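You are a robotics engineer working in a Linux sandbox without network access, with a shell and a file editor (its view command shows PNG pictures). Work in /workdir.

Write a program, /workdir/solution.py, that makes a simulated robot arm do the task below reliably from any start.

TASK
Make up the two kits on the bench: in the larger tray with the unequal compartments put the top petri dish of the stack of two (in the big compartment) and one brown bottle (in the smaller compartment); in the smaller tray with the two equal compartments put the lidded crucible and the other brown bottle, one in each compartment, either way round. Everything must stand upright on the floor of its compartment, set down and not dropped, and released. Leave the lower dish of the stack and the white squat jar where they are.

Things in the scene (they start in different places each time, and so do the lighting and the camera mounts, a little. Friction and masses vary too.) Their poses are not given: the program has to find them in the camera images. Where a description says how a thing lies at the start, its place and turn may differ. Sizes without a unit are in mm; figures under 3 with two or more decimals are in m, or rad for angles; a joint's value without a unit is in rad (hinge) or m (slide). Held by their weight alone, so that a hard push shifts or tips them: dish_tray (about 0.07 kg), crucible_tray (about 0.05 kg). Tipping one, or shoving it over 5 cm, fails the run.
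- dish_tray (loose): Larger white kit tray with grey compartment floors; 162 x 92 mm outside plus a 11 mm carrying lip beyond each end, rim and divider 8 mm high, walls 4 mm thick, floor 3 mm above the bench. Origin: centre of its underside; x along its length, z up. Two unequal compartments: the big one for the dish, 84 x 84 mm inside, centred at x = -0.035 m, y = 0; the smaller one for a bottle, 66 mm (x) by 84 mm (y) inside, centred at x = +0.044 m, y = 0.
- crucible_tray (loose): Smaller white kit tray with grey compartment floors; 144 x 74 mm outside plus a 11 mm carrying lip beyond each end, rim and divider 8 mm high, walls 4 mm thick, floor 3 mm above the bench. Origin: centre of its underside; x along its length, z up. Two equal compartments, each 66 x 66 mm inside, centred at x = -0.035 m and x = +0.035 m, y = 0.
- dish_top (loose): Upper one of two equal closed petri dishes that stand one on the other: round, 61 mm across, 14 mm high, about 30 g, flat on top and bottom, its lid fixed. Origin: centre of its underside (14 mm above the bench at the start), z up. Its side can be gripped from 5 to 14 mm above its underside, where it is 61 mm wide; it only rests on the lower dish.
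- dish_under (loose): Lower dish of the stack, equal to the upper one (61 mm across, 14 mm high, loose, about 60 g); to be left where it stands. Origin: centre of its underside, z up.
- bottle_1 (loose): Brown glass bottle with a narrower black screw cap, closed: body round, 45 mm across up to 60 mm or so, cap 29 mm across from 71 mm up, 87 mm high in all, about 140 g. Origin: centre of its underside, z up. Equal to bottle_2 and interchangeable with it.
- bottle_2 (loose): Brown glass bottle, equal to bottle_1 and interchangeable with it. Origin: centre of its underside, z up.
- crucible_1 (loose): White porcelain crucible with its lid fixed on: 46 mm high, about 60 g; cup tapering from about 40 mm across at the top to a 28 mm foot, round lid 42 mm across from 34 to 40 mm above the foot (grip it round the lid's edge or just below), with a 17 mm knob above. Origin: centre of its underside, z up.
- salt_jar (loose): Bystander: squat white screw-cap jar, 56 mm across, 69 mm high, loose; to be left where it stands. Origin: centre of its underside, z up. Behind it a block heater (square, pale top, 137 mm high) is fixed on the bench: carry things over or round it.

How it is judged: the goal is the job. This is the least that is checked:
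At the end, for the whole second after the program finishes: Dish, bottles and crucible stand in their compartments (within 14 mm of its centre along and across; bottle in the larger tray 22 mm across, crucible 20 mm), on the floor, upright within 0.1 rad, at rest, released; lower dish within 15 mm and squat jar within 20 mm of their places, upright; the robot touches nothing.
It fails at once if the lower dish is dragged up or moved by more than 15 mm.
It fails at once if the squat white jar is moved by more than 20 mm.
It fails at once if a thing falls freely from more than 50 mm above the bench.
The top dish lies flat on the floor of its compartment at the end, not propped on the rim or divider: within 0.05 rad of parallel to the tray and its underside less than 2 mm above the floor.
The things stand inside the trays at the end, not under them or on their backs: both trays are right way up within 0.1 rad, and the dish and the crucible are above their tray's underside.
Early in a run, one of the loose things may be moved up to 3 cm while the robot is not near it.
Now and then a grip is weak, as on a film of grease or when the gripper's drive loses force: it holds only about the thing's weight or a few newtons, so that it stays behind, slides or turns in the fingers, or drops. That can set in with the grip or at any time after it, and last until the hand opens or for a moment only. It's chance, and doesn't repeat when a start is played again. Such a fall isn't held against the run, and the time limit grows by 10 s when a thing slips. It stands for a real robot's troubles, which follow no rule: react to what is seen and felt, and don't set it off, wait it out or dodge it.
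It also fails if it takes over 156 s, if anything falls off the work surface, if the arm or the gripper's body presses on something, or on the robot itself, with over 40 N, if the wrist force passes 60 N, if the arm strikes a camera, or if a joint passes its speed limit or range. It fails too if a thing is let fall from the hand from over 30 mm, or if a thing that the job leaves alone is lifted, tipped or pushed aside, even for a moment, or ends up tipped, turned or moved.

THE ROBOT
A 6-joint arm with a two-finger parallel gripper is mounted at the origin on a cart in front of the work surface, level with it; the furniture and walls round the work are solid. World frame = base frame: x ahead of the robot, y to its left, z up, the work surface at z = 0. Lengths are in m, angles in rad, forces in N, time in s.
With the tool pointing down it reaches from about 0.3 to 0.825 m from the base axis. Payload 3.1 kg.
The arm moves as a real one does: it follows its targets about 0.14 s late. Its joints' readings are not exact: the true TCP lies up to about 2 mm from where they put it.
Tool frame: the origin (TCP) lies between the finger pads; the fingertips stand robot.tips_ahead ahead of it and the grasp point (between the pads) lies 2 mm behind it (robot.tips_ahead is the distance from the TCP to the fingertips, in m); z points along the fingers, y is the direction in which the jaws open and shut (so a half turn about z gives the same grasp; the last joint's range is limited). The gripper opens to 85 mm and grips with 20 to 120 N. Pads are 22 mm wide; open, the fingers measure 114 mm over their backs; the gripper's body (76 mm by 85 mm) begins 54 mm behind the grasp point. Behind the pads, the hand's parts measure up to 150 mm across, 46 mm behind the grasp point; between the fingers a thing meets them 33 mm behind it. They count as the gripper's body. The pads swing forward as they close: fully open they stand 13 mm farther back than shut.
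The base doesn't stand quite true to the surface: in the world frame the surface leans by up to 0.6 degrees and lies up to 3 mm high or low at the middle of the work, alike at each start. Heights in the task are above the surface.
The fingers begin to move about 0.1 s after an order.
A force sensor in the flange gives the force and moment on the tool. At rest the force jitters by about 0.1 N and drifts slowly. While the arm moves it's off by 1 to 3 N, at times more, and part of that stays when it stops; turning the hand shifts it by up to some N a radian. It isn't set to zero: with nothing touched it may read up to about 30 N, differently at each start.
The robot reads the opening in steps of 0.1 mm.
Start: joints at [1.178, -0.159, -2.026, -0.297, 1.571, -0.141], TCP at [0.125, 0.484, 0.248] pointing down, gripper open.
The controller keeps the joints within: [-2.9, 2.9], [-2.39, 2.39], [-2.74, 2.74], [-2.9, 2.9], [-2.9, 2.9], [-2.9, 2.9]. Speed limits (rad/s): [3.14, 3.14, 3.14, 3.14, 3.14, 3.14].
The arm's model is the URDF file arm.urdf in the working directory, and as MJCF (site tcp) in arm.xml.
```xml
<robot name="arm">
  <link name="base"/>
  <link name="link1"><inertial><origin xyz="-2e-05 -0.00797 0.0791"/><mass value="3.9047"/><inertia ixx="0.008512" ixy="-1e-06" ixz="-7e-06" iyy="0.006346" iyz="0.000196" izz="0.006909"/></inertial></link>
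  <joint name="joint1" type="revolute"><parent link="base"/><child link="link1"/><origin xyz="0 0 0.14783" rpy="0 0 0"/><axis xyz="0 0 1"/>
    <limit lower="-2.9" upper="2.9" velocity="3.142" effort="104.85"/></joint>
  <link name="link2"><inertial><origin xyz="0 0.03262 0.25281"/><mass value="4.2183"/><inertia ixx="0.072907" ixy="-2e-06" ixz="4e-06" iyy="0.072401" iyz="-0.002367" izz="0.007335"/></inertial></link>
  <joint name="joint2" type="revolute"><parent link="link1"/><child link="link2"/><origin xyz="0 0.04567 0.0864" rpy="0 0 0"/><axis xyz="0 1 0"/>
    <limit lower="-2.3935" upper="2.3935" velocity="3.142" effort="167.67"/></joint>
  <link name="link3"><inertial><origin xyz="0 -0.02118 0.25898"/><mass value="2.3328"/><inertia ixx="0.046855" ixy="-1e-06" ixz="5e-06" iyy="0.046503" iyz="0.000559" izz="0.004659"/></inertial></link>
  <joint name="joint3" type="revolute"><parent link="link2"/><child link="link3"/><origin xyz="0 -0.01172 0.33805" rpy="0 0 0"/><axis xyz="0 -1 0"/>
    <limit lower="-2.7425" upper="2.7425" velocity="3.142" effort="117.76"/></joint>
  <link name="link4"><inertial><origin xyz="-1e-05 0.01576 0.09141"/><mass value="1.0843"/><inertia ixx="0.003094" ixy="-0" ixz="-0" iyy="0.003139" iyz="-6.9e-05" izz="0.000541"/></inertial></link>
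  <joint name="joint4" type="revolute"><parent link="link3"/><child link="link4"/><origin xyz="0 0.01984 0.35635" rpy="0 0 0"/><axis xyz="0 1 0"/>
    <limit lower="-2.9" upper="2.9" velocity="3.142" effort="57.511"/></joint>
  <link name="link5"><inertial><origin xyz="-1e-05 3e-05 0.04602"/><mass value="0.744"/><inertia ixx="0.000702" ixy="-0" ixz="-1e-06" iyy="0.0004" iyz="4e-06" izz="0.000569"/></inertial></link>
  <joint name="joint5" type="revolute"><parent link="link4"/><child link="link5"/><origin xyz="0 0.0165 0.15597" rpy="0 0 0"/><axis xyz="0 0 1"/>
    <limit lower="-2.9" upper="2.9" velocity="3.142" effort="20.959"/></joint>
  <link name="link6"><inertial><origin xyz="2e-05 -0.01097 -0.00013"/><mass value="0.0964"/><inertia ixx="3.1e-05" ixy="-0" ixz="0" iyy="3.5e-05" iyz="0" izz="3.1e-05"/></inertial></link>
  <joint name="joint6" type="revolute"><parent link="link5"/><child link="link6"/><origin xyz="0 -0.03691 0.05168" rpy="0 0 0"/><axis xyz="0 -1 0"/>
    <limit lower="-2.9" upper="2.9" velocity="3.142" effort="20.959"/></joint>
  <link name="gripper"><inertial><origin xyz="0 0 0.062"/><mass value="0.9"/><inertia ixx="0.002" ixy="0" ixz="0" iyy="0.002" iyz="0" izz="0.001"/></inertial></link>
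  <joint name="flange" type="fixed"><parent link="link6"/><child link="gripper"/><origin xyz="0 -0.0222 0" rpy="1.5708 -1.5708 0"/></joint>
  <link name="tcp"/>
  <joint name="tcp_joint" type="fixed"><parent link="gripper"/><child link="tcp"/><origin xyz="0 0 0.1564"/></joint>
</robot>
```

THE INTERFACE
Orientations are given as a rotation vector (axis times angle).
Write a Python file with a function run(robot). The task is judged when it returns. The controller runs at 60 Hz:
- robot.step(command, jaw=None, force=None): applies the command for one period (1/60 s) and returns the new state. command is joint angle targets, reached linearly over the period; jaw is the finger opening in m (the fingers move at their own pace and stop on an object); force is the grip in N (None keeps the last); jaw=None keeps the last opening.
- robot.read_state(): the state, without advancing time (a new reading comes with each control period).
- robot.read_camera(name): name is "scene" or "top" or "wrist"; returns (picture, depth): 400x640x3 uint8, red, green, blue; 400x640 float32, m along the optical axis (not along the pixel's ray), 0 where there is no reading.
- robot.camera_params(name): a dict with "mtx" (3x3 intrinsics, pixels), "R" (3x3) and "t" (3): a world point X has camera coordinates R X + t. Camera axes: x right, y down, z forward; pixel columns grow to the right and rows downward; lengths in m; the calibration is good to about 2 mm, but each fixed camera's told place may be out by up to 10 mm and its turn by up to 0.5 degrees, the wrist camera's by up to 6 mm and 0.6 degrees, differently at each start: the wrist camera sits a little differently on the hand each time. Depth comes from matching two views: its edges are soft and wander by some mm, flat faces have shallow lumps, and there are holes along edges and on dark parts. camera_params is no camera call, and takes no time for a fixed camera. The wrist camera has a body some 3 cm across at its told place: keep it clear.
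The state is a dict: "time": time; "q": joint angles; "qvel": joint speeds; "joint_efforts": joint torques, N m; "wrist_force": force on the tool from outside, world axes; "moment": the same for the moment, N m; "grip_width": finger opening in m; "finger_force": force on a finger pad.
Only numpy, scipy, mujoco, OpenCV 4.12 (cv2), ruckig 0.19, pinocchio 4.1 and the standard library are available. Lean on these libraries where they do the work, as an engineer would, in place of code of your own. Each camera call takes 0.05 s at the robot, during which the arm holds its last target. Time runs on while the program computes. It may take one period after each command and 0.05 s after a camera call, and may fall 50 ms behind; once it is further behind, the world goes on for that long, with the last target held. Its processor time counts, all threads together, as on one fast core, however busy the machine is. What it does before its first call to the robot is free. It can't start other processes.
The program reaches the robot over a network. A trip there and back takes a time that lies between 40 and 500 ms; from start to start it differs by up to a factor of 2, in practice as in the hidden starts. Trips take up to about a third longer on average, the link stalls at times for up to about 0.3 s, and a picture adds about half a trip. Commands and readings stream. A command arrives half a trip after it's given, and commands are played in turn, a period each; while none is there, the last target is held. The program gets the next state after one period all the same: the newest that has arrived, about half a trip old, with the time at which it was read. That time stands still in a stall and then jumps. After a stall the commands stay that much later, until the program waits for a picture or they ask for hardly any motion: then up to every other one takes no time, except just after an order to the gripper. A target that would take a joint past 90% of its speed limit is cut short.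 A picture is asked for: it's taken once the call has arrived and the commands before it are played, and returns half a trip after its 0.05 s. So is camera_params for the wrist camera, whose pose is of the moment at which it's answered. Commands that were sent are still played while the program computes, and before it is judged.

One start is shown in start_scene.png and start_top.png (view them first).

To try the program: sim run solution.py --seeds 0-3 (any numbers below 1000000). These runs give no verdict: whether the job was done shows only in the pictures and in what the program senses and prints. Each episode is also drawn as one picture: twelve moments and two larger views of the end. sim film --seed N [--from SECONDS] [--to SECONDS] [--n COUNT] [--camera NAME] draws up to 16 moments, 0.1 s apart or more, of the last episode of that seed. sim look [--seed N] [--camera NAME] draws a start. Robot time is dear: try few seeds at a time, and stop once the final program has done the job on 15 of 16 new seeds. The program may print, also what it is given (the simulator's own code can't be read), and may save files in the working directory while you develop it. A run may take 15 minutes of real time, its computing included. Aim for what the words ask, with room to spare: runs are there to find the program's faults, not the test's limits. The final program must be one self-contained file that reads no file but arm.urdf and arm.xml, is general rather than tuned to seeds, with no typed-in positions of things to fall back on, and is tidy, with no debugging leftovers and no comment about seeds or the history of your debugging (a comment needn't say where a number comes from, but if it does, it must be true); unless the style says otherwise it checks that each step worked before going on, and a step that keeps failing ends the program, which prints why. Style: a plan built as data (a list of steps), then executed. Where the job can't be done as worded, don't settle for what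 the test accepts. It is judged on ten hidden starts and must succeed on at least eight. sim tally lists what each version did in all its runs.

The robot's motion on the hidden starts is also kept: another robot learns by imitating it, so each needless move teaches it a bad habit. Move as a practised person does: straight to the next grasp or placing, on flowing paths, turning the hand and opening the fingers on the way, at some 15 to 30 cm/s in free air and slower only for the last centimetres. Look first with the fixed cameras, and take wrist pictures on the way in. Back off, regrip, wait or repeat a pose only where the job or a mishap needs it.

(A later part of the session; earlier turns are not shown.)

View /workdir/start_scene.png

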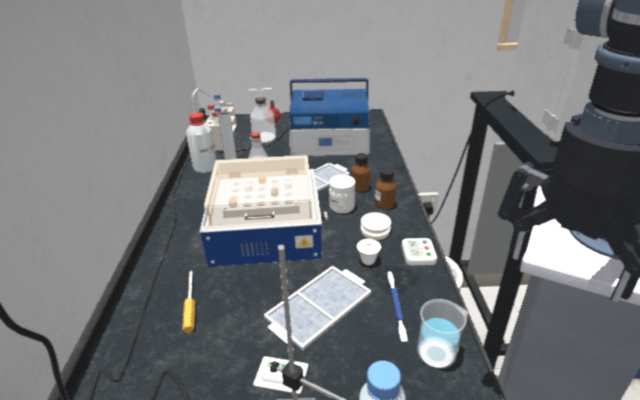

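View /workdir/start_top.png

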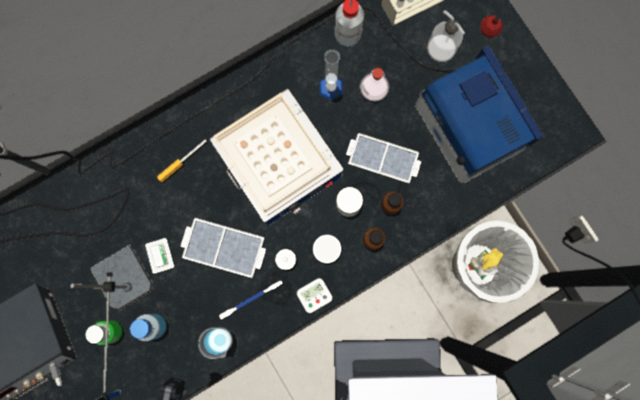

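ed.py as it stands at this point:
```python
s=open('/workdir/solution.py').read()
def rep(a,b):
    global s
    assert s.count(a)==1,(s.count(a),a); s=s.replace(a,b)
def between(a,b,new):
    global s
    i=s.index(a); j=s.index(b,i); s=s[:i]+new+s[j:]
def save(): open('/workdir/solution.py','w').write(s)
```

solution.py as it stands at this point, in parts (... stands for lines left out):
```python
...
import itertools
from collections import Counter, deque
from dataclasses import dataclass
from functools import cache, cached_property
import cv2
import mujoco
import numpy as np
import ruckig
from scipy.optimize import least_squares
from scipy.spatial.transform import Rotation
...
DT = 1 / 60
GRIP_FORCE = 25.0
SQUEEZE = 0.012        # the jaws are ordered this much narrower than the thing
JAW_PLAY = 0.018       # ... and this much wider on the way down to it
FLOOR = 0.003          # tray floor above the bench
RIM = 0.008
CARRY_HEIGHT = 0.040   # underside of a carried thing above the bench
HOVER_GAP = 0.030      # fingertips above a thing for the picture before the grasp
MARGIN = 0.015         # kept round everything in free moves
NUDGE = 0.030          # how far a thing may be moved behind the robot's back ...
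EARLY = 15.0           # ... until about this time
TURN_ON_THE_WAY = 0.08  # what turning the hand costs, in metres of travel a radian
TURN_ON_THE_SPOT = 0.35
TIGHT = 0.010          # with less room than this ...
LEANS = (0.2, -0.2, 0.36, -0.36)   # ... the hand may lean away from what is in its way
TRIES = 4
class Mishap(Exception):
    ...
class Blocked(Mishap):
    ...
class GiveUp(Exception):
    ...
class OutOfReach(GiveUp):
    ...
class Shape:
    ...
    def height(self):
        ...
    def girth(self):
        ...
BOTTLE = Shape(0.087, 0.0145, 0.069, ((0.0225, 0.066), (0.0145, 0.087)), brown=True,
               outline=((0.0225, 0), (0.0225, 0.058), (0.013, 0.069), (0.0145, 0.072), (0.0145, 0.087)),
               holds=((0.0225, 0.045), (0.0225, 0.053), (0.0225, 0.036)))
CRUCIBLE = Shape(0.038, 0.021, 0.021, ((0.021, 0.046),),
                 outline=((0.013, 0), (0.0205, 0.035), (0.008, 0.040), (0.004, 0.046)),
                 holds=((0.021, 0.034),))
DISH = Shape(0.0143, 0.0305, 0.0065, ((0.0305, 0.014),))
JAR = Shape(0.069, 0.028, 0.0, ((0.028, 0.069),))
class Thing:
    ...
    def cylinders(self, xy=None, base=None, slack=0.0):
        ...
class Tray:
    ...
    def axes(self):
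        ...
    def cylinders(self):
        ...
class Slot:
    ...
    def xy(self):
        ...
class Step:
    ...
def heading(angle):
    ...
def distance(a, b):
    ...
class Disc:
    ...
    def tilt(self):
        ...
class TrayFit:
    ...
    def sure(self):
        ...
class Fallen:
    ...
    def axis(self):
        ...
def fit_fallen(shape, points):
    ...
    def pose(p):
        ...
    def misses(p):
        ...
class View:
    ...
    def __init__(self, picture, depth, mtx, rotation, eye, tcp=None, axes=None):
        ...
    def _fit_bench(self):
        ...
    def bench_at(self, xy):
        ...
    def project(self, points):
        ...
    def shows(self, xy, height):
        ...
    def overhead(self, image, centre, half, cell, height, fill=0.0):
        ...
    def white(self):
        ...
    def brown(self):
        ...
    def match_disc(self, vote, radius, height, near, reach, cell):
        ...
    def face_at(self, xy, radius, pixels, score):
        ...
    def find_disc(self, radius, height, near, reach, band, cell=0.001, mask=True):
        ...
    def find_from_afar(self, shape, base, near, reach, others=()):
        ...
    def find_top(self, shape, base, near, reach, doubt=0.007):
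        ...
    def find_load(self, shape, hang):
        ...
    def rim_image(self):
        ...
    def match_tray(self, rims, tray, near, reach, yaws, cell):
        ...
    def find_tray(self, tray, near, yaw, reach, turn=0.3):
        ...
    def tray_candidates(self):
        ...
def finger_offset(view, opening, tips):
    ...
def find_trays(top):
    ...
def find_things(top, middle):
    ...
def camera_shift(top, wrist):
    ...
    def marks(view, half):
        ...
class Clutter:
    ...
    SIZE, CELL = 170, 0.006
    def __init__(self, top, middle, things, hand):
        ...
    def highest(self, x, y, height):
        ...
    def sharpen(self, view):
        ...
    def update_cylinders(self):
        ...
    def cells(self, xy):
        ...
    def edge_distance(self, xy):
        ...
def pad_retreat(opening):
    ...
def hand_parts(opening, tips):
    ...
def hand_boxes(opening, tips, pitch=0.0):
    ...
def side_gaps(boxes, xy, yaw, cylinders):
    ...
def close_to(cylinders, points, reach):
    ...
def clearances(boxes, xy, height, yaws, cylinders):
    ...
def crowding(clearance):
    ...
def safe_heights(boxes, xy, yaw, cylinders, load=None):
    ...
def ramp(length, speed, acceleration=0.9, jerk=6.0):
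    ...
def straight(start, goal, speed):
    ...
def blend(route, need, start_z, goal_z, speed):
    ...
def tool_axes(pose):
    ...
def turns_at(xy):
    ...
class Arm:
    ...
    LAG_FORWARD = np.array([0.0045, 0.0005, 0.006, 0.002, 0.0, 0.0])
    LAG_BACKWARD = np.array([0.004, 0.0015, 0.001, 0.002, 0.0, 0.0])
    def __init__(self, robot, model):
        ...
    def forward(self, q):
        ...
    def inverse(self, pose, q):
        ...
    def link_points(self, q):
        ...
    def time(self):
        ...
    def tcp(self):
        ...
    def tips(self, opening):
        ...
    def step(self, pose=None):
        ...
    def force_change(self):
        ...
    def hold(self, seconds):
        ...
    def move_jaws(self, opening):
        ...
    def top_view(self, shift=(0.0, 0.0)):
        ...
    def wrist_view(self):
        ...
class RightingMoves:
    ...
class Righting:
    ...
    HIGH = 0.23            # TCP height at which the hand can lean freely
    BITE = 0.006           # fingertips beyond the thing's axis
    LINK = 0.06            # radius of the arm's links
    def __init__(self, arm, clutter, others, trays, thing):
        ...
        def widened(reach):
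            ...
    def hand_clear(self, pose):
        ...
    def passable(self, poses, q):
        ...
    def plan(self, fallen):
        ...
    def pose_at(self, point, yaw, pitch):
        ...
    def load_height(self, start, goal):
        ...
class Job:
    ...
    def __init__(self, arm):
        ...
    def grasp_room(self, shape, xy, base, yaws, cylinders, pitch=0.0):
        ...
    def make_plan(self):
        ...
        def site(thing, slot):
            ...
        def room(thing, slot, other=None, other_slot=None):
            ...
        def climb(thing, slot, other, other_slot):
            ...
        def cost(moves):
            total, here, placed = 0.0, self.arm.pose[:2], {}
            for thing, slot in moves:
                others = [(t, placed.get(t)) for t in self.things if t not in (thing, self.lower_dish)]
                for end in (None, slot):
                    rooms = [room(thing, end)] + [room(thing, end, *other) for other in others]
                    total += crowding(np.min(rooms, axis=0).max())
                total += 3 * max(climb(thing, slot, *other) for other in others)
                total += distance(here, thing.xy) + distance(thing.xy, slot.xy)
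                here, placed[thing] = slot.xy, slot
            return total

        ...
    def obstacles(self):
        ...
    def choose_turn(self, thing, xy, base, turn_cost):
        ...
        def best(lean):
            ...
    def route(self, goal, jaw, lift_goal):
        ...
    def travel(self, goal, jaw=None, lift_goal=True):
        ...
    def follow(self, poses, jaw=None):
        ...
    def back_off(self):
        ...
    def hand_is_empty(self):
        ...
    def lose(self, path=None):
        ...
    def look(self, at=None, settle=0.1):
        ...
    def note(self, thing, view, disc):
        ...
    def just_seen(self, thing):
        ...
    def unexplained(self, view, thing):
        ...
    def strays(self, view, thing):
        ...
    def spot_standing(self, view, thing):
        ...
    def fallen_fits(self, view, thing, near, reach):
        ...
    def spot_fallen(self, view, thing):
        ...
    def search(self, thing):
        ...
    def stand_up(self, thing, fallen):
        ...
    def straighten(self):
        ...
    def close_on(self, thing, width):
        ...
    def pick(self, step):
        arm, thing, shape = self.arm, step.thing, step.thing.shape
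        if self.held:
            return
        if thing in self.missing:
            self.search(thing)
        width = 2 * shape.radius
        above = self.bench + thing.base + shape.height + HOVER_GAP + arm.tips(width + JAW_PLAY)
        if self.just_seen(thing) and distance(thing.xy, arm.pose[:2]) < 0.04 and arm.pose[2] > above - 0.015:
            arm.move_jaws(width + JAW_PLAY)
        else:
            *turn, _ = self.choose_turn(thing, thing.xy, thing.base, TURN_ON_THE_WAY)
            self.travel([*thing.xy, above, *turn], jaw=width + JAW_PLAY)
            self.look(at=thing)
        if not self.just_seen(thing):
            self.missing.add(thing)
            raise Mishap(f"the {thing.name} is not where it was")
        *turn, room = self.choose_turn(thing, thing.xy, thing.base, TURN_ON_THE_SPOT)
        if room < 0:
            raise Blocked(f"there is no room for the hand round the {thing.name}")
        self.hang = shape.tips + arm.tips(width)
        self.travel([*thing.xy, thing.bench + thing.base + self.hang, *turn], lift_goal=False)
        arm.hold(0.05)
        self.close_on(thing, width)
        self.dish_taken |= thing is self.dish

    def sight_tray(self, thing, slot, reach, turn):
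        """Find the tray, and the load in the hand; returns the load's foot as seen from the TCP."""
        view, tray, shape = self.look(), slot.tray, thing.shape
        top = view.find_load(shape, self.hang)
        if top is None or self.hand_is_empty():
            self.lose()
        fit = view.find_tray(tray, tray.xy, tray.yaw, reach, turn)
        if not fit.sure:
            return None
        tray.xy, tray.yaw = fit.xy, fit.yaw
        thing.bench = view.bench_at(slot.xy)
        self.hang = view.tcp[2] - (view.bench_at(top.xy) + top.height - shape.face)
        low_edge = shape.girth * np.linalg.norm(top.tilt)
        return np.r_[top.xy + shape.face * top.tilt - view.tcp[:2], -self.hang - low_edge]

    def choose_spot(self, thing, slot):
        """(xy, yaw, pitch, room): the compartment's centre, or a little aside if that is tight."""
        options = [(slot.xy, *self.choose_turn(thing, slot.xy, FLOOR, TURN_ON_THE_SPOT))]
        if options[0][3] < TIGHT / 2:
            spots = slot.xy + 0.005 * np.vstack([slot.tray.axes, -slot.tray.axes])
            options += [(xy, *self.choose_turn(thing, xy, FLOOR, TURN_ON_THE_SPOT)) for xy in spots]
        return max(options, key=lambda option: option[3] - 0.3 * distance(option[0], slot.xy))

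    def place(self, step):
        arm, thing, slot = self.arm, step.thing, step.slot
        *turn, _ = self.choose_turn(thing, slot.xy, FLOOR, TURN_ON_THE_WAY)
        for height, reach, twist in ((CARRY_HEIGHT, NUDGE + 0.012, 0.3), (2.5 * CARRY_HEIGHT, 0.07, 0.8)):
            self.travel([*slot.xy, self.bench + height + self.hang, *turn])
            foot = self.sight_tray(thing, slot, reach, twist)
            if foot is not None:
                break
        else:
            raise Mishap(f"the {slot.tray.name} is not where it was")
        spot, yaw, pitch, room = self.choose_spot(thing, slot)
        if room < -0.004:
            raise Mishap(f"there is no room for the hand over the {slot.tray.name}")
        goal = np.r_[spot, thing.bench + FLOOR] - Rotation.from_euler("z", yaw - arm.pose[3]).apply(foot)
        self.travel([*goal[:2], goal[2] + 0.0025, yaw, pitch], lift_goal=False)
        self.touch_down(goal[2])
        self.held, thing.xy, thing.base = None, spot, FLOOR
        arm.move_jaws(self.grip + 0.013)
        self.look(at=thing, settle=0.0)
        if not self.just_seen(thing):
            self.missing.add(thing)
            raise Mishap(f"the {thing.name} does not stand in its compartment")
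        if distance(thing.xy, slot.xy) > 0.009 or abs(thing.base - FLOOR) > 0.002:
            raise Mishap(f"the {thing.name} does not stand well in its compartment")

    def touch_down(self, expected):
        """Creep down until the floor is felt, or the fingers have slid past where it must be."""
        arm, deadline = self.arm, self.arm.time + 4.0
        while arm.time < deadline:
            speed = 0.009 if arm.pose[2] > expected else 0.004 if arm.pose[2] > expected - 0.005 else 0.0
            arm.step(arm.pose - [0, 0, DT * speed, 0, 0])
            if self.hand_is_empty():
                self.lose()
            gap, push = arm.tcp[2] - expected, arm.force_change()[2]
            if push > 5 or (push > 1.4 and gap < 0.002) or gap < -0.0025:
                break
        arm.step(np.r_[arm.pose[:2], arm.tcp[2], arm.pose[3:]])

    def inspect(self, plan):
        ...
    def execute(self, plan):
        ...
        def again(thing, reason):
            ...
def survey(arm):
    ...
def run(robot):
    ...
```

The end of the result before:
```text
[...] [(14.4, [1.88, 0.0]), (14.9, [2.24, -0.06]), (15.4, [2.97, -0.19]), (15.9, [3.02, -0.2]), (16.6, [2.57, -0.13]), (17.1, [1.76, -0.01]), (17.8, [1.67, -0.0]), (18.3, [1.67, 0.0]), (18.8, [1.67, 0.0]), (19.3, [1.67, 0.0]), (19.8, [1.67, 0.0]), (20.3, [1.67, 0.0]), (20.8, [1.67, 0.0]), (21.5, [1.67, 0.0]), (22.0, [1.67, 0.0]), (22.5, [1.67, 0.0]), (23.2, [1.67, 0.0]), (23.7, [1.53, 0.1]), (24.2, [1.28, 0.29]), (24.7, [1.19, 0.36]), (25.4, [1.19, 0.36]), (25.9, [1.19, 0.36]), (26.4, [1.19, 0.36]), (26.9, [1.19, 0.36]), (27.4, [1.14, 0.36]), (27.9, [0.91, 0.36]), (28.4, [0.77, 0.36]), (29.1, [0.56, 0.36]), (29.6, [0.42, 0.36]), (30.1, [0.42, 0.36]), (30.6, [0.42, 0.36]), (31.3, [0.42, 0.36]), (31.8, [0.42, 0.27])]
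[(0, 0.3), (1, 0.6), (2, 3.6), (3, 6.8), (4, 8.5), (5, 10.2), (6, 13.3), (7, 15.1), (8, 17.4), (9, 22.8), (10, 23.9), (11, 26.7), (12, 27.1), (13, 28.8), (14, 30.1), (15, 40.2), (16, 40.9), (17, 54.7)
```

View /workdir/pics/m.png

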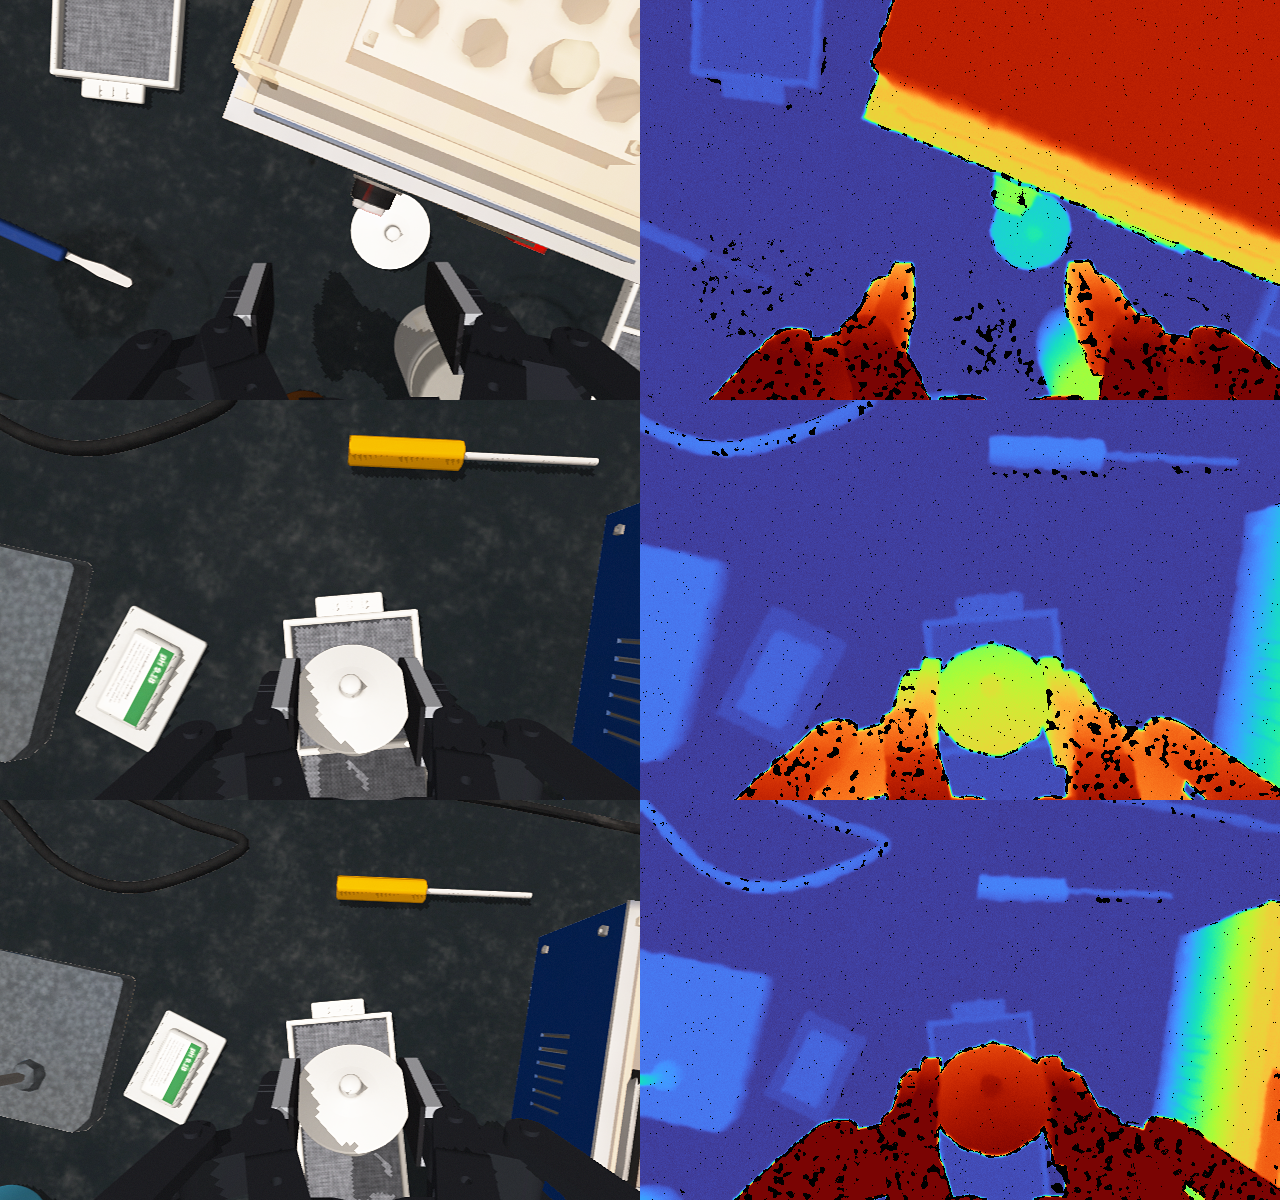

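```bash
cd /workdir; python - <<'E'
from ed import *
rep("total += crowding(np.min(rooms, axis=0).max())","costs = crowding(np.min(rooms, axis=0))\n                    total += costs.min() * (1 + 2 * costs.mean())")
rep("if options[0][3] < TIGHT / 2:","if options[0][3] < 0.002:")
rep('''        self.dish_taken |= thing is self.dish
''','''        self.dish_taken |= thing is self.dish
        self.ease_out(thing)

    def ease_out(self, thing):
        """Draw a thing that stands against or under the clutter aside, so that it can be lifted."""
        near = close_to(self.clutter.cylinders, thing.xy, thing.shape.girth + 0.002)
        near = near[near[:, 3] > thing.base + thing.shape.face]
        if len(near):
            away = thing.xy - near[:, :2].mean(0)
            depth = thing.shape.girth + 0.009 - np.linalg.norm(near[:, :2] - thing.xy, axis=1).min()
            aside = away / np.linalg.norm(away) * min(depth, 0.02)
            others = np.vstack([t.cylinders() for t in self.things if t not in (thing, self.lower_dish)])
            width, pose = 2 * thing.shape.radius, self.arm.pose + [*aside, 0.003, 0, 0]
            boxes = hand_boxes(width, self.arm.tips(width), pose[4])
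            if clearances(boxes, pose[:2], pose[2] - self.bench, pose[3:4], others)[0] > 0.004 and \\
                    not len(close_to(others, pose[:2], thing.shape.girth + 0.004)):
                self.follow(straight(self.arm.pose, pose, 0.06))
''')
between("    def sight_tray(","    def choose_spot(",'''    def sight_load(self, thing):
        """A picture, and the load's top face in it; a load that has turned is first brought level."""
        arm = self.arm
        for may_turn in (True, False):
            view = self.look()
            top = view.find_load(thing.shape, self.hang)
            if top is None or self.hand_is_empty():
                self.lose()
            pitch = np.clip(arm.pose[4] - np.arctan(top.tilt @ heading(arm.pose[3])), -0.4, 0.4)
            if not may_turn or abs(pitch - arm.pose[4]) < 0.12:
                return view, top
            self.travel(np.r_[arm.pose[:4], pitch])

    def sight_tray(self, thing, slot, reach, twist):
        """Find the tray; returns the load's foot, at its lowest, as seen from the TCP."""
        (view, top), tray, shape = self.sight_load(thing), slot.tray, thing.shape
        fit = view.find_tray(tray, tray.xy, tray.yaw, reach, twist)
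        if not fit.sure:
            return None
        tray.xy, tray.yaw = fit.xy, fit.yaw
        thing.bench = view.bench_at(slot.xy)
        self.hang = view.tcp[2] - (view.bench_at(top.xy) + top.height - shape.face)
        tilt = np.arctan(np.linalg.norm(top.tilt))
        foot_radius = shape.outline[0][0] if shape.outline else shape.radius
        lower = foot_radius * np.sin(tilt) - shape.face * (1 - np.cos(tilt))
        return np.r_[top.xy + shape.face * np.cos(tilt) * top.tilt - view.tcp[:2], -self.hang - lower]

''')
rep('''        *turn, _ = self.choose_turn(thing, slot.xy, FLOOR, TURN_ON_THE_WAY)
''','''        yaw = self.choose_turn(thing, slot.xy, FLOOR, TURN_ON_THE_WAY)[0]
''')
rep("self.bench + height + self.hang, *turn])","self.bench + height + self.hang, yaw, arm.pose[4]])")
rep("arm.pose[2] > expected - 0.005 else","arm.pose[2] > expected - 0.008 else")
rep('''            if push > 5 or (push > 1.4 and gap < 0.002) or gap < -0.0025:
''','''            firm = arm.state["finger_force"] > 0.8 * GRIP_FORCE
            if push > 5 or (push > 1.4 and gap < 0.002) or gap < (-0.005 if firm else -0.002):
''')
save()
E
sim run dev.py --seeds 1,112 | cut -c1-190; cat solution.py | sed -n '/^class Job/,$p'
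```

```text
seed 1: ran (33.56 s, 0.37 s of it while the program computed)
  peaks (forces smoothed over 0.04 s; joint_speed as a share of its limit): {'wrist_N': 5.88, 'joint_speed': 0.78}
  printed:
    0.4 plan ['crucible', 'second bottle', 'dish', 'first bottle'] shift [  7.7 -10.2] eye [  80.1   -2.8 -124.3]
    4.8 picked crucible w 38.7 base -0.0 bench -1.9 hang 36.3
    6.4   moved second bottle [-1.2 -6. ] 0.90
    8.2 placed ff 25 tray 0.38/0.22 [-2. -5.] held 0.70 [0.  0.5] tilt 0.02 hang 36.8 touch 0.3 over -1.7 off [ 0.5 -0.5] base 2.9 room [50, 50, 23, 22] pitch 0.0
    9.5   moved dish [ 0.5 -5.1] 0.72
    10.7 picked second bottle w 27.9 base -0.3 bench -1.3 hang 85.7
    14.2 placed ff 26 tray 0.31/0.20 [0. 1.] held 0.67 [-0.2  0.6] tilt 0.01 hang 86.8 touch 0.9 over -2.1 off [0.5 1.5] base 2.7 room [38, 35, 25, 25] pitch 0.0
    16.1 s: there is no room for the hand round the dish; trying again
    18.8 picked first bottle w 27.8 base -0.3 bench -1.2 hang 85.7
    22.9 placed ff 27 tray 0.28/0.16 [-10. -21.] held 0.69 [-0.2 -1.4] tilt 0.02 hang 86.7 touch -0.2 over -1.5 off [1.3 0.7] base 2.6 room [23, 23, 50, 50] pitch 0.0
    26.4 picked dish w 59.3 base 14.1 bench -2.3 hang 18.3
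    30.6 placed ff 27 tray 0.32/0.20 [-1. -1.] held 0.79 [0.9 0.7] tilt 0.00 hang 17.2 touch 1.0 over -2.1 off [0.5 0.5] base 2.9 room [8, 6, 3, 3] pitch 0.36
    32.1 s: both kits are made up
    log 747364523
seed 112: ran (69.53 s, 1.49 s of it while the program computed)
  peaks (forces smoothed over 0.04 s; joint_speed as a share of its limit): {'wrist_N': 10.99, 'joint_speed': 0.68}
  printed:
    0.6 plan ['dish', 'second bottle', 'crucible', 'first bottle'] shift [ 0.  -5.3] eye [  77.1  -10.  -124.8]
    3.6   moved jar [-1.8 -7.4] 0.64
    3.6   moved first bottle [-1.6 -5.8] 0.90
    4.9 picked dish w 59.1 base 14.3 bench -2.1 hang 18.3
    8.5 placed ff 27 tray 0.39/0.23 [-2. -4.] held 0.81 [ 0.  -1.3] tilt 0.00 hang 18.7 touch 1.2 over -2.1 off [-0.3 -1.3] base 3.0 room [27, 24, 39, 41] pitch 0.0
    10.2   moved second bottle [-2.2 -7.6] 0.89
    11.3 picked second bottle w 27.9 base 0.1 bench -2.4 hang 85.7
    15.1 placed ff 26 tray 0.31/0.18 [ 1. -4.] held 0.70 [0.3 1.3] tilt 0.01 hang 85.5 touch 0.7 over -2.1 off [ 0.5 -1.5] base 3.1 room [50, 50, 48, 43] pitch 0.0
    17.4   moved crucible [27.1 -0.4] 0.72
    19.7 picked crucible w 38.7 base 0.3 bench -3.3 hang 36.3
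    26.2 s: the crucible does not stand in its compartment; trying again
    28.4   fallen [515.2 483.1  11.8] 0.83 0.47
    29.1   fallen [514.2 483.1  11.8] 0.81 0.46
    29.1   right [0.535, 0.505, 0.034, 0.807, -0.0] [0.438, 0.539, 0.027, 0.458, -0.465]
    29.1 s: standing the fallen crucible up
    39.5   fallen [403.7 520.5  11. ] 0.47 0.23
    40.3   fallen [405.5 518.1  10.8] 0.53 0.24
    41.0   fallen [404.7 519.1  11.3] 0.48 0.23
    41.0   right [0.438, 0.536, 0.025, 0.481, -0.436] [0.382, 0.506, 0.037, 2.925, 0.908]
    41.0 s: standing the fallen crucible up
    56.0 picked crucible w 38.2 base 0.2 bench -2.7 hang 36.3
    59.2 placed ff 25 tray 0.45/0.26 [-2.  1.] held 0.71 [-1.5  0. ] tilt 0.03 hang 35.8 touch 1.9 over -2.6 off [0.3 1.3] base 3.1 room [26, 26, 50, 50] pitch 0.0
    62.6 picked first bottle w 27.9 base 0.2 bench -2.6 hang 85.7
    66.6 placed ff 27 tray 0.33/0.19 [ 3. -3.] held 0.69 [1.2 0. ] tilt 0.02 hang 85.4 touch 0.8 over -1.9 off [-0.3 -0.7] base 3.1 room [50, 50, 25, 25] pitch 0.0
    68.0 s: both kits are made up
    log 807604625
seed 1 drawn, picture: /workdir/pics/film_57_1.png
seed 112 drawn, picture: /workdir/pics/film_57_112.png
2 run
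class Job:
    """What is known of the bench, the plan, and the steps that carry it out."""

    def __init__(self, arm):
        """Calibrate the wrist camera on the fingers, lay the top camera on it, find everything."""
        self.arm = arm
        top, wrist = arm.top_view(), arm.wrist_view()
        offset = finger_offset(wrist, arm.jaw, arm.tips(arm.jaw))
        arm.wrist_eye = arm.wrist_eye - offset
        self.shift = camera_shift(top, wrist) - (wrist.axes @ offset)[:2]
        top = View(top.picture, top.depth, top.mtx, top.rotation, top.eye + [*self.shift, 0])

        self.trays = self.dish_tray, self.crucible_tray = find_trays(top)
        middle = (self.dish_tray.xy + self.crucible_tray.xy) / 2
        jar, self.dish, self.crucible, *self.bottles = find_things(top, middle)
        self.lower_dish = Thing("lower dish", DISH, self.dish.xy)
        self.things = [jar, self.dish, self.crucible, *self.bottles, self.lower_dish]
        self.clutter = Clutter(top, middle, self.things, arm.pose[:2])

        self.held = None           # the thing in the hand ...
        self.hang = 0.0            # ... how far its underside is below the TCP ...
        self.grip = 0.0            # ... and the opening at which it was gripped
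        self.bench = 0.0           # world height of the bench under the hand
        self.last_look = np.inf    # time of the wrist picture that still holds
        self.dish_taken = False
        self.missing = set()       # things that are not where they were last known to be

    # ------------------------------------------------------------ the plan

    def grasp_room(self, shape, xy, base, yaws, cylinders, pitch=0.0):
        """For each yaw, the open hand's clearance when it stands round a thing at this place."""
        width = 2 * shape.radius
        boxes = hand_boxes(width + JAW_PLAY, self.arm.tips(width + JAW_PLAY), pitch)
        return clearances(boxes, xy, base + shape.tips + self.arm.tips(width), yaws, cylinders)

    def make_plan(self):
        """The order and the compartments that leave the hand most room, with the least travel."""
        big, small = Slot(self.dish_tray, -0.035), Slot(self.dish_tray, 0.044)
        pair = [Slot(self.crucible_tray, along) for along in (-0.035, 0.035)]

        def site(thing, slot):
            return (slot.xy, FLOOR) if slot else (thing.xy, thing.base)

        @cache
        def room(thing, slot, other=None, other_slot=None):
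            cylinders = other.cylinders(*site(other, other_slot)) if other else self.clutter.cylinders
            xy, base = site(thing, slot)
            return self.grasp_room(thing.shape, xy, base, turns_at(xy), cylinders)

        @cache
        def climb(thing, slot, other, other_slot):
            """The height of the other thing if it stands in the straight way to the slot."""
            xy, base = site(other, other_slot)
            gap = np.linalg.norm(np.linspace(thing.xy, slot.xy, 20) - xy, axis=1).min()
            return (base + other.shape.height) * (gap < thing.shape.girth + other.shape.girth + MARGIN)

        def cost(moves):
            total, here, placed = 0.0, self.arm.pose[:2], {}
            for thing, slot in moves:
                others = [(t, placed.get(t)) for t in self.things if t not in (thing, self.lower_dish)]
                for end in (None, slot):
                    rooms = [room(thing, end)] + [room(thing, end, *other) for other in others]
                    costs = crowding(np.min(rooms, axis=0))
                    total += costs.min() * (1 + 2 * costs.mean())
                total += 3 * max(climb(thing, slot, *other) for other in others)
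                total += distance(here, thing.xy) + distance(thing.xy, slot.xy)
                here, placed[thing] = slot.xy, slot
            return total

        options = [order for first, second in itertools.permutations(self.bottles)
                   for one, other in itertools.permutations(pair)
                   for order in itertools.permutations([(self.dish, big), (first, small),
                                                        (self.crucible, one), (second, other)])]
        plan = [Step(action, thing, slot) for thing, slot in min(options, key=cost)
                for action in ("pick", "place")]
        return plan + [Step("inspect")]

    # ------------------------------------------------------------ moving

    def obstacles(self):
        """The clutter and the things; those that may have been moved unseen are made wider."""
        rows = [self.clutter.cylinders]
        for thing in self.things:
            if thing is not self.held:
                sure = thing.seen >= min(self.last_look, EARLY) and thing not in self.missing
                rows.append(thing.cylinders(slack=0.0 if sure else NUDGE))
        return np.vstack(rows)

    def choose_turn(self, thing, xy, base, turn_cost):
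        """(yaw, pitch, room) for a grasp or a release: roomy, near the present turn, upright if it can be."""
        (yaw, pitch), yaws = self.arm.pose[3:], turns_at(xy)
        yaws = np.r_[np.clip(yaw, yaws[0], yaws[-1]), yaws]
        others = [t for t in self.things if t is not thing and (t is not self.lower_dish or base < 0.01)]
        if base + thing.shape.tips - bool(self.held) * 0.011 * abs(pitch) < RIM + 0.001:
            others += self.trays
        cylinders = np.vstack([self.clutter.cylinders] + [other.cylinders() for other in others])

        def best(lean):
            room = self.grasp_room(thing.shape, xy, base, yaws, cylinders, lean)
            cost = crowding(room) + turn_cost * (np.abs(yaws - yaw) + abs(lean - pitch)) + 0.8 * abs(lean)
            return cost.min(), yaws[cost.argmin()], lean, room[cost.argmin()]

        choice = best(pitch if self.held else 0.0)
        if not self.held and (choice[3] < TIGHT or pitch):
            choice = min(choice, *(best(lean) for lean in LEANS))
        return choice[1:]

    def route(self, goal, jaw, lift_goal):
        """The poses of a move: straight or bowed round what is in the way, and no higher than needed."""
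        arm, start, goal = self.arm, self.arm.pose, np.array(goal, float)
        span = distance(start[:2], goal[:2])
        s = np.linspace(0, 1, int(max(span / 0.012, abs(goal[3] - start[3]) / 0.15)) + 3)[:, None]
        line = start + s * (goal - start)
        side = np.r_[heading(np.arctan2(*(goal - start)[1::-1]) + np.pi / 2), 0, 0, 0]
        bows = [0.0, 0.08, -0.08, 0.16, -0.16, 0.25, -0.25] if self.held and span > 0.1 else [0.0]
        tips = arm.tips(min(arm.state["grip_width"], jaw))
        widths = {jaw} if self.held else {arm.jaw, jaw}
        boxes = np.vstack([hand_boxes(width, tips, pitch) for width in widths for pitch in {start[4], goal[4]}])
        load = self.held and (self.held.shape.girth, self.hang)
        obstacles, options = self.obstacles(), []
        for bow in bows:
            path = line + 4 * s * (1 - s) * bow * span * side
            need = self.bench + safe_heights(boxes, path[:, :2], path[:, 3],
                                             close_to(obstacles, path[::3, :2], 0.15 + 0.1 * bool(goal[4] or start[4])), load)
            overhang = np.maximum(0.06 - self.clutter.edge_distance(path[:, :2]), 0).mean()
            cost = span * 8 / 3 * bow ** 2 + 2 * max(need.max(), goal[2]) + 20 * overhang
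            options.append((cost, path, need))
        _, path, need = min(options, key=lambda option: option[0])
        goal_z = max(goal[2], need[-2:].max()) if lift_goal else goal[2]
        return blend(path, need, start[2], goal_z, 0.24 if self.held else 0.28)

    def travel(self, goal, jaw=None, lift_goal=True):
        """Go to a pose, setting the jaws on the way."""
        self.follow(self.route(goal, self.grip if self.held else jaw or self.arm.jaw, lift_goal), jaw)

    def follow(self, poses, jaw=None):
        """Stream the poses; stop if the load is lost or the hand meets something."""
        arm, start = self.arm, self.arm.pose
        for index, pose in enumerate(poses):
            if jaw and (distance(pose[:2], start[:2]) > 0.003 or index > len(poses) / 2):
                arm.jaw = jaw
            arm.step(pose)
            if self.held and self.hand_is_empty():
                self.lose(poses[index:])
            if np.linalg.norm(np.maximum(arm.force_change(), [-np.inf, -np.inf, 0])) > 15:
                self.back_off()
                raise Mishap("the hand met something")

    def back_off(self):
        arm = self.arm
        touched = np.r_[arm.tcp, arm.pose[3:]]
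        for pose in straight((touched + arm.pose) / 2, touched + [0, 0, 0.03, 0, 0], 0.15):
            arm.step(pose)
        arm.forces.clear()

    def hand_is_empty(self):
        return self.arm.state["grip_width"] < self.arm.jaw + 0.002

    def lose(self, path=None):
        """Note where the load was lost, and come to rest along the path that was being followed."""
        thing, self.held = self.held, None
        thing.xy, thing.base = self.arm.tcp[:2], 0.0
        self.missing.add(thing)
        self.arm.jaw = self.grip + JAW_PLAY
        if path is not None:
            for index in np.cumsum(np.linspace(1, 0, 16)):
                self.arm.step([np.interp(index, np.arange(len(path)), column) for column in path.T])
        raise Mishap(f"the {thing.name} slipped from the fingers")

    # ------------------------------------------------------------ looking

    def look(self, at=None, settle=0.1):
        """Take a wrist picture and bring what it shows up to date, above all the thing looked at."""
        self.arm.hold(settle)
        view = self.arm.wrist_view()
        self.bench, self.last_look = view.bench_at(view.tcp[:2]), self.arm.time
        self.clutter.sharpen(view)
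        for thing in self.things:
            if thing in (self.held, self.lower_dish, *self.missing):
                continue
            if view.shows(thing.xy, thing.base + thing.shape.face):
                disc = view.find_top(thing.shape, thing.base, thing.xy, NUDGE + 0.012)
                if disc and (thing is at or disc.score > 0.6):
                    self.note(thing, view, disc)
        return view

    def note(self, thing, view, disc):
        thing.xy, thing.base, thing.seen = disc.xy, disc.height - thing.shape.face, self.last_look
        thing.bench = view.bench_at(disc.xy)
        if thing is self.dish and not self.dish_taken:
            self.lower_dish.xy, self.lower_dish.seen = thing.xy, thing.seen
        self.missing.discard(thing)

    def just_seen(self, thing):
        return thing.seen >= self.last_look and thing not in self.missing

    def unexplained(self, view, thing):
        """The pixels that belong neither to the clutter nor to any other thing."""
        mask = np.isfinite(view.height)
        xy = np.nan_to_num(np.stack([view.x, view.y], -1))
        clutter = self.clutter.ceiling[self.clutter.cells(xy)]
        mask &= (clutter == 0) | ((clutter < 0.03) & (view.height > clutter + 0.005))
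        for other in self.things:
            if other is not thing and other not in self.missing:
                on_other = np.hypot(view.x - other.xy[0], view.y - other.xy[1]) < other.shape.girth + 0.003
                mask &= ~(on_other & (view.height < other.base + other.shape.height + 0.003))
        return mask

    def strays(self, view, thing):
        """Points of each unexplained lump that could be the thing, the nearest first."""
< truncated 28 characters >ned(view, thing) & (view.height > 0.011) & (view.height < 0.1)
        mask = cv2.morphologyEx(mask.astype(np.uint8), cv2.MORPH_CLOSE, np.ones((3, 3)))
        count, labels = cv2.connectedComponents(cv2.erode(mask, np.ones((5, 5))))
        lumps = []
        for label in range(1, count):
            pixels = (labels == label) & (view.depth > 0)
            if 0.0004 < ((view.depth[pixels] / view.mtx[0, 0]) ** 2).sum() < 0.006:
                points = np.column_stack([view.x[pixels], view.y[pixels], view.height[pixels]])
                tall = np.percentile(points[:, 2], 90) > 0.65 * min(thing.shape.height, 2 * thing.shape.girth)
                middle = points[:, :2].mean(0)
                if tall and self.clutter.edge_distance(middle) > 0 and 0.3 < np.linalg.norm(middle) < 0.8:
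                    lumps.append(points[::len(points) // 200 + 1].astype(float))
        return sorted(lumps, key=lambda points: distance(points[:, :2].mean(0), thing.xy))

    def spot_standing(self, view, thing):
        """Whether the picture shows the thing standing near where it was last known to be."""
        shape, mask = thing.shape, self.unexplained(view, thing)
        discs = [view.find_disc(shape.radius, base + shape.face, thing.xy, 0.15, 0.007, 0.002, mask)
                 for base in ((0.003, 0.009, DISH.face) if thing is self.dish else (0.003,))]
        disc = max(filter(None, discs), key=lambda d: d.score, default=None)
        if disc and disc.score > 0.6 and np.linalg.norm(disc.slope) < 0.45:
            if not any(self.fallen_fits(view, thing, disc.xy, 0.03)):
                self.note(thing, view, view.find_top(shape, disc.height - shape.face, disc.xy, 0.01) or disc)
        return self.just_seen(thing)

    def fallen_fits(self, view, thing, near, reach):
        for points in self.strays(view, thing) if thing.shape.outline else ():
            if distance(points[:, :2].mean(0), near) < reach:
                yield fit_fallen(thing.shape, points)

    def spot_fallen(self, view, thing):
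        """The pose in which the picture shows the thing lying, if it does."""
        fallen = next(filter(None, self.fallen_fits(view, thing, thing.xy, 0.25)), None)
        if fallen:
            thing.xy = (fallen.foot + fallen.axis * thing.shape.height / 2)[:2]
            thing.bench = view.bench_at(thing.xy)
        return fallen

    def search(self, thing):
        """Find a lost thing: from where the hand is, from higher up, then with the top camera."""
        arm, before = self.arm, None
        if self.spot_standing(self.look(), thing):
            return
        for _ in range(10):
            if before is None or distance(thing.xy, arm.pose[:2]) > 0.04:
                yaws = turns_at(thing.xy)
                self.travel([*thing.xy, 0.2, np.clip(arm.pose[3], yaws[0], yaws[-1]), 0], jaw=0.08)
            view = self.look(settle=0.3)
            if self.spot_standing(view, thing):
                return
            fallen = self.spot_fallen(view, thing)
            if fallen and before and distance(fallen.foot, before.foot) < 0.0025:
                self.stand_up(thing, fallen)
                if thing not in self.missing:
                    return
            before = fallen
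            if fallen is None:
                self.travel(arm.home)
                lumps = self.strays(arm.top_view(self.shift), thing)
                if not lumps or distance(lumps[0][:, :2].mean(0), view.tcp[:2]) < 0.02:
                    break
                thing.xy = lumps[0][:, :2].mean(0)
        raise GiveUp(f"the {thing.name} is not to be seen at rest in a pose in which it can be taken")

    def stand_up(self, thing, fallen):
        """Take a fallen thing with a leaning hand, turn it upright and set it down on the bench."""
        arm = self.arm
        others = [t for t in self.things if t is not thing]
        moves = Righting(arm, self.clutter, others, self.trays, thing).plan(fallen)
        if moves is None:
            raise Blocked(f"there is no room to stand the fallen {thing.name} up")
        print(f"{arm.time:.1f} s: standing the fallen {thing.name} up")
        try:
            for pose in moves.reach:
                self.follow(straight(arm.pose, pose, 0.15), jaw=moves.width + JAW_PLAY)
            arm.hold(0.2)
            self.close_on(thing, moves.width)
            for pose in (*moves.carry, moves.down + [0, 0, 0.007, 0, 0]):
                self.follow(straight(arm.pose, pose, 0.15))
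            self.touch_down(moves.down[2] - 0.002)
            self.held, thing.xy, thing.base = None, moves.site, 0.0
            if moves.upright:
                self.missing.discard(thing)
            arm.move_jaws(moves.width + JAW_PLAY)
            self.follow(straight(arm.pose, moves.away, 0.1))
        except Mishap as mishap:
            if self.held:
                raise GiveUp(f"{mishap} while standing the {thing.name} up") from None
            self.straighten()
            raise
        self.straighten()

    def straighten(self):
        """Rise, and point the fingers down again."""
        arm = self.arm
        high = np.r_[arm.pose[:2], Righting.HIGH, arm.pose[3:]]
        for pose in np.vstack([straight(arm.pose, high, 0.17), straight(high, high * [1, 1, 1, 1, 0], 0.17)]):
            arm.step(pose)
        self.last_look = np.inf

    def close_on(self, thing, width):
        arm = self.arm
        arm.move_jaws(width - SQUEEZE)
        self.grip = arm.state["grip_width"]
        if not -0.008 < self.grip - width < 0.003:
            arm.move_jaws(width + JAW_PLAY)
            self.missing.add(thing)
            raise Mishap(f"the fingers did not close on the {thing.name}")
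        self.held = thing

    # ------------------------------------------------------------ the steps

    def pick(self, step):
        arm, thing, shape = self.arm, step.thing, step.thing.shape
        if self.held:
            return
        if thing in self.missing:
            self.search(thing)
        width = 2 * shape.radius
        above = self.bench + thing.base + shape.height + HOVER_GAP + arm.tips(width + JAW_PLAY)
        if self.just_seen(thing) and distance(thing.xy, arm.pose[:2]) < 0.04 and arm.pose[2] > above - 0.015:
            arm.move_jaws(width + JAW_PLAY)
        else:
            *turn, _ = self.choose_turn(thing, thing.xy, thing.base, TURN_ON_THE_WAY)
            self.travel([*thing.xy, above, *turn], jaw=width + JAW_PLAY)
            self.look(at=thing)
        if not self.just_seen(thing):
            self.missing.add(thing)
            raise Mishap(f"the {thing.name} is not where it was")
        *turn, room = self.choose_turn(thing, thing.xy, thing.base, TURN_ON_THE_SPOT)
        if room < 0:
            raise Blocked(f"there is no room for the hand round the {thing.name}")
        self.hang = shape.tips + arm.tips(width)
        self.travel([*thing.xy, thing.bench + thing.base + self.hang, *turn], lift_goal=False)
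        arm.hold(0.05)
        self.close_on(thing, width)
        self.dish_taken |= thing is self.dish
        self.ease_out(thing)

    def ease_out(self, thing):
        """Draw a thing that stands against or under the clutter aside, so that it can be lifted."""
        near = close_to(self.clutter.cylinders, thing.xy, thing.shape.girth + 0.002)
        near = near[near[:, 3] > thing.base + thing.shape.face]
        if len(near):
            away = thing.xy - near[:, :2].mean(0)
            depth = thing.shape.girth + 0.009 - np.linalg.norm(near[:, :2] - thing.xy, axis=1).min()
            aside = away / np.linalg.norm(away) * min(depth, 0.02)
            others = np.vstack([t.cylinders() for t in self.things if t not in (thing, self.lower_dish)])
            width, pose = 2 * thing.shape.radius, self.arm.pose + [*aside, 0.003, 0, 0]
            boxes = hand_boxes(width, self.arm.tips(width), pose[4])
            if clearances(boxes, pose[:2], pose[2] - self.bench, pose[3:4], others)[0] > 0.004 and \
                    not len(close_to(others, pose[:2], thing.shape.girth + 0.004)):
                self.follow(straight(self.arm.pose, pose, 0.06))

    def sight_load(self, thing):
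        """A picture, and the load's top face in it; a load that has turned is first brought level."""
        arm = self.arm
        for may_turn in (True, False):
            view = self.look()
            top = view.find_load(thing.shape, self.hang)
            if top is None or self.hand_is_empty():
                self.lose()
            pitch = np.clip(arm.pose[4] - np.arctan(top.tilt @ heading(arm.pose[3])), -0.4, 0.4)
            if not may_turn or abs(pitch - arm.pose[4]) < 0.12:
                return view, top
            self.travel(np.r_[arm.pose[:4], pitch])

    def sight_tray(self, thing, slot, reach, twist):
        """Find the tray; returns the load's foot, at its lowest, as seen from the TCP."""
        (view, top), tray, shape = self.sight_load(thing), slot.tray, thing.shape
        fit = view.find_tray(tray, tray.xy, tray.yaw, reach, twist)
        if not fit.sure:
            return None
        tray.xy, tray.yaw = fit.xy, fit.yaw
        thing.bench = view.bench_at(slot.xy)
        self.hang = view.tcp[2] - (view.bench_at(top.xy) + top.height - shape.face)
        tilt = np.arctan(np.linalg.norm(top.tilt))
        foot_radius = shape.outline[0][0] if shape.outline else shape.radius
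        lower = foot_radius * np.sin(tilt) - shape.face * (1 - np.cos(tilt))
        return np.r_[top.xy + shape.face * np.cos(tilt) * top.tilt - view.tcp[:2], -self.hang - lower]

    def choose_spot(self, thing, slot):
        """(xy, yaw, pitch, room): the compartment's centre, or a little aside if that is tight."""
        options = [(slot.xy, *self.choose_turn(thing, slot.xy, FLOOR, TURN_ON_THE_SPOT))]
        if options[0][3] < 0.002:
            spots = slot.xy + 0.005 * np.vstack([slot.tray.axes, -slot.tray.axes])
            options += [(xy, *self.choose_turn(thing, xy, FLOOR, TURN_ON_THE_SPOT)) for xy in spots]
        return max(options, key=lambda option: option[3] - 0.3 * distance(option[0], slot.xy))

    def place(self, step):
        arm, thing, slot = self.arm, step.thing, step.slot
        yaw = self.choose_turn(thing, slot.xy, FLOOR, TURN_ON_THE_WAY)[0]
        for height, reach, twist in ((CARRY_HEIGHT, NUDGE + 0.012, 0.3), (2.5 * CARRY_HEIGHT, 0.07, 0.8)):
            self.travel([*slot.xy, self.bench + height + self.hang, yaw, arm.pose[4]])
            foot = self.sight_tray(thing, slot, reach, twist)
            if foot is not None:
                break
        else:
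            raise Mishap(f"the {slot.tray.name} is not where it was")
        spot, yaw, pitch, room = self.choose_spot(thing, slot)
        if room < -0.004:
            raise Mishap(f"there is no room for the hand over the {slot.tray.name}")
        goal = np.r_[spot, thing.bench + FLOOR] - Rotation.from_euler("z", yaw - arm.pose[3]).apply(foot)
        self.travel([*goal[:2], goal[2] + 0.0025, yaw, pitch], lift_goal=False)
        self.touch_down(goal[2])
        self.held, thing.xy, thing.base = None, spot, FLOOR
        arm.move_jaws(self.grip + 0.013)
        self.look(at=thing, settle=0.0)
        if not self.just_seen(thing):
            self.missing.add(thing)
            raise Mishap(f"the {thing.name} does not stand in its compartment")
        if distance(thing.xy, slot.xy) > 0.009 or abs(thing.base - FLOOR) > 0.002:
            raise Mishap(f"the {thing.name} does not stand well in its compartment")

    def touch_down(self, expected):
        """Creep down until the floor is felt, or the fingers have slid past where it must be."""
        arm, deadline = self.arm, self.arm.time + 4.0
        while arm.time < deadline:
            speed = 0.009 if arm.pose[2] > expected else 0.004 if arm.pose[2] > expected - 0.008 else 0.0
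            arm.step(arm.pose - [0, 0, DT * speed, 0, 0])
            if self.hand_is_empty():
                self.lose()
            gap, push = arm.tcp[2] - expected, arm.force_change()[2]
            firm = arm.state["finger_force"] > 0.8 * GRIP_FORCE
            if push > 5 or (push > 1.4 and gap < 0.002) or gap < (-0.005 if firm else -0.002):
                break
        arm.step(np.r_[arm.pose[:2], arm.tcp[2], arm.pose[3:]])

    def inspect(self, plan):
        """Rise clear and look over both kits; returns the things that are out of place."""
        arm = self.arm
        self.travel(np.r_[arm.pose[:2], max(arm.pose[2] + 0.06, 0.15), arm.pose[3], 0])
        self.look()
        top, wrong = arm.top_view(self.shift), []
        for step in plan:
            if step.action != "place":
                continue
            thing, tray = step.thing, step.slot.tray
            off = distance(thing.xy, step.slot.xy)
            if not self.just_seen(thing) and distance(thing.xy, arm.pose[:2]) > 0.15:
                disc = top.find_from_afar(thing.shape, FLOOR, thing.xy, 0.04)
                fit = top.find_tray(tray, tray.xy, tray.yaw, 0.04)
                if disc and fit.sure:    # the top camera is good to some 8 mm
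                    off = distance(disc.xy, fit.xy + step.slot.along * heading(fit.yaw)) - 0.008
            if off > 0.011:
                wrong.append(thing)
        return wrong

    # ------------------------------------------------------------ running the plan

    def execute(self, plan):
        """Carry out the steps in turn; after a mishap, that thing's steps are put back in front."""
        todo, failures = deque(plan), Counter()

        def again(thing, reason):
            failures[thing] += 1
            if failures[thing] >= TRIES:
                raise GiveUp(f"{reason} (try {TRIES} of {TRIES})")
            print(f"{self.arm.time:.1f} s: {reason}; trying again")
            return [step for step in plan if step.thing is thing]

        while todo:
            step = todo.popleft()
            try:
                if step.action == "inspect":
                    redo = [s for t in self.inspect(plan) for s in again(t, f"the {t.name} is out of place")]
                    todo.extend(redo + [step] if redo else [])
                else:
                    getattr(self, step.action)(step)
            except Mishap as mishap:
                redo, rest = again(step.thing, mishap), [s for s in todo if s.thing is not step.thing]
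                todo = deque(rest[:-1] + redo + rest[-1:] if isinstance(mishap, Blocked) else redo + rest)


def survey(arm):
    for _ in range(TRIES):
        try:
            return Job(arm)
        except Mishap as mishap:
            reason = str(mishap)
    raise GiveUp(reason)


def run(robot):
    arm = Arm(robot, mujoco.MjModel.from_xml_path("arm.xml"))
    try:
        job = survey(arm)
        job.execute(job.make_plan())
        print(f"{arm.time:.1f} s: both kits are made up")
    except GiveUp as reason:
        print(f"{arm.time:.1f} s: stopped: {reason}")
```

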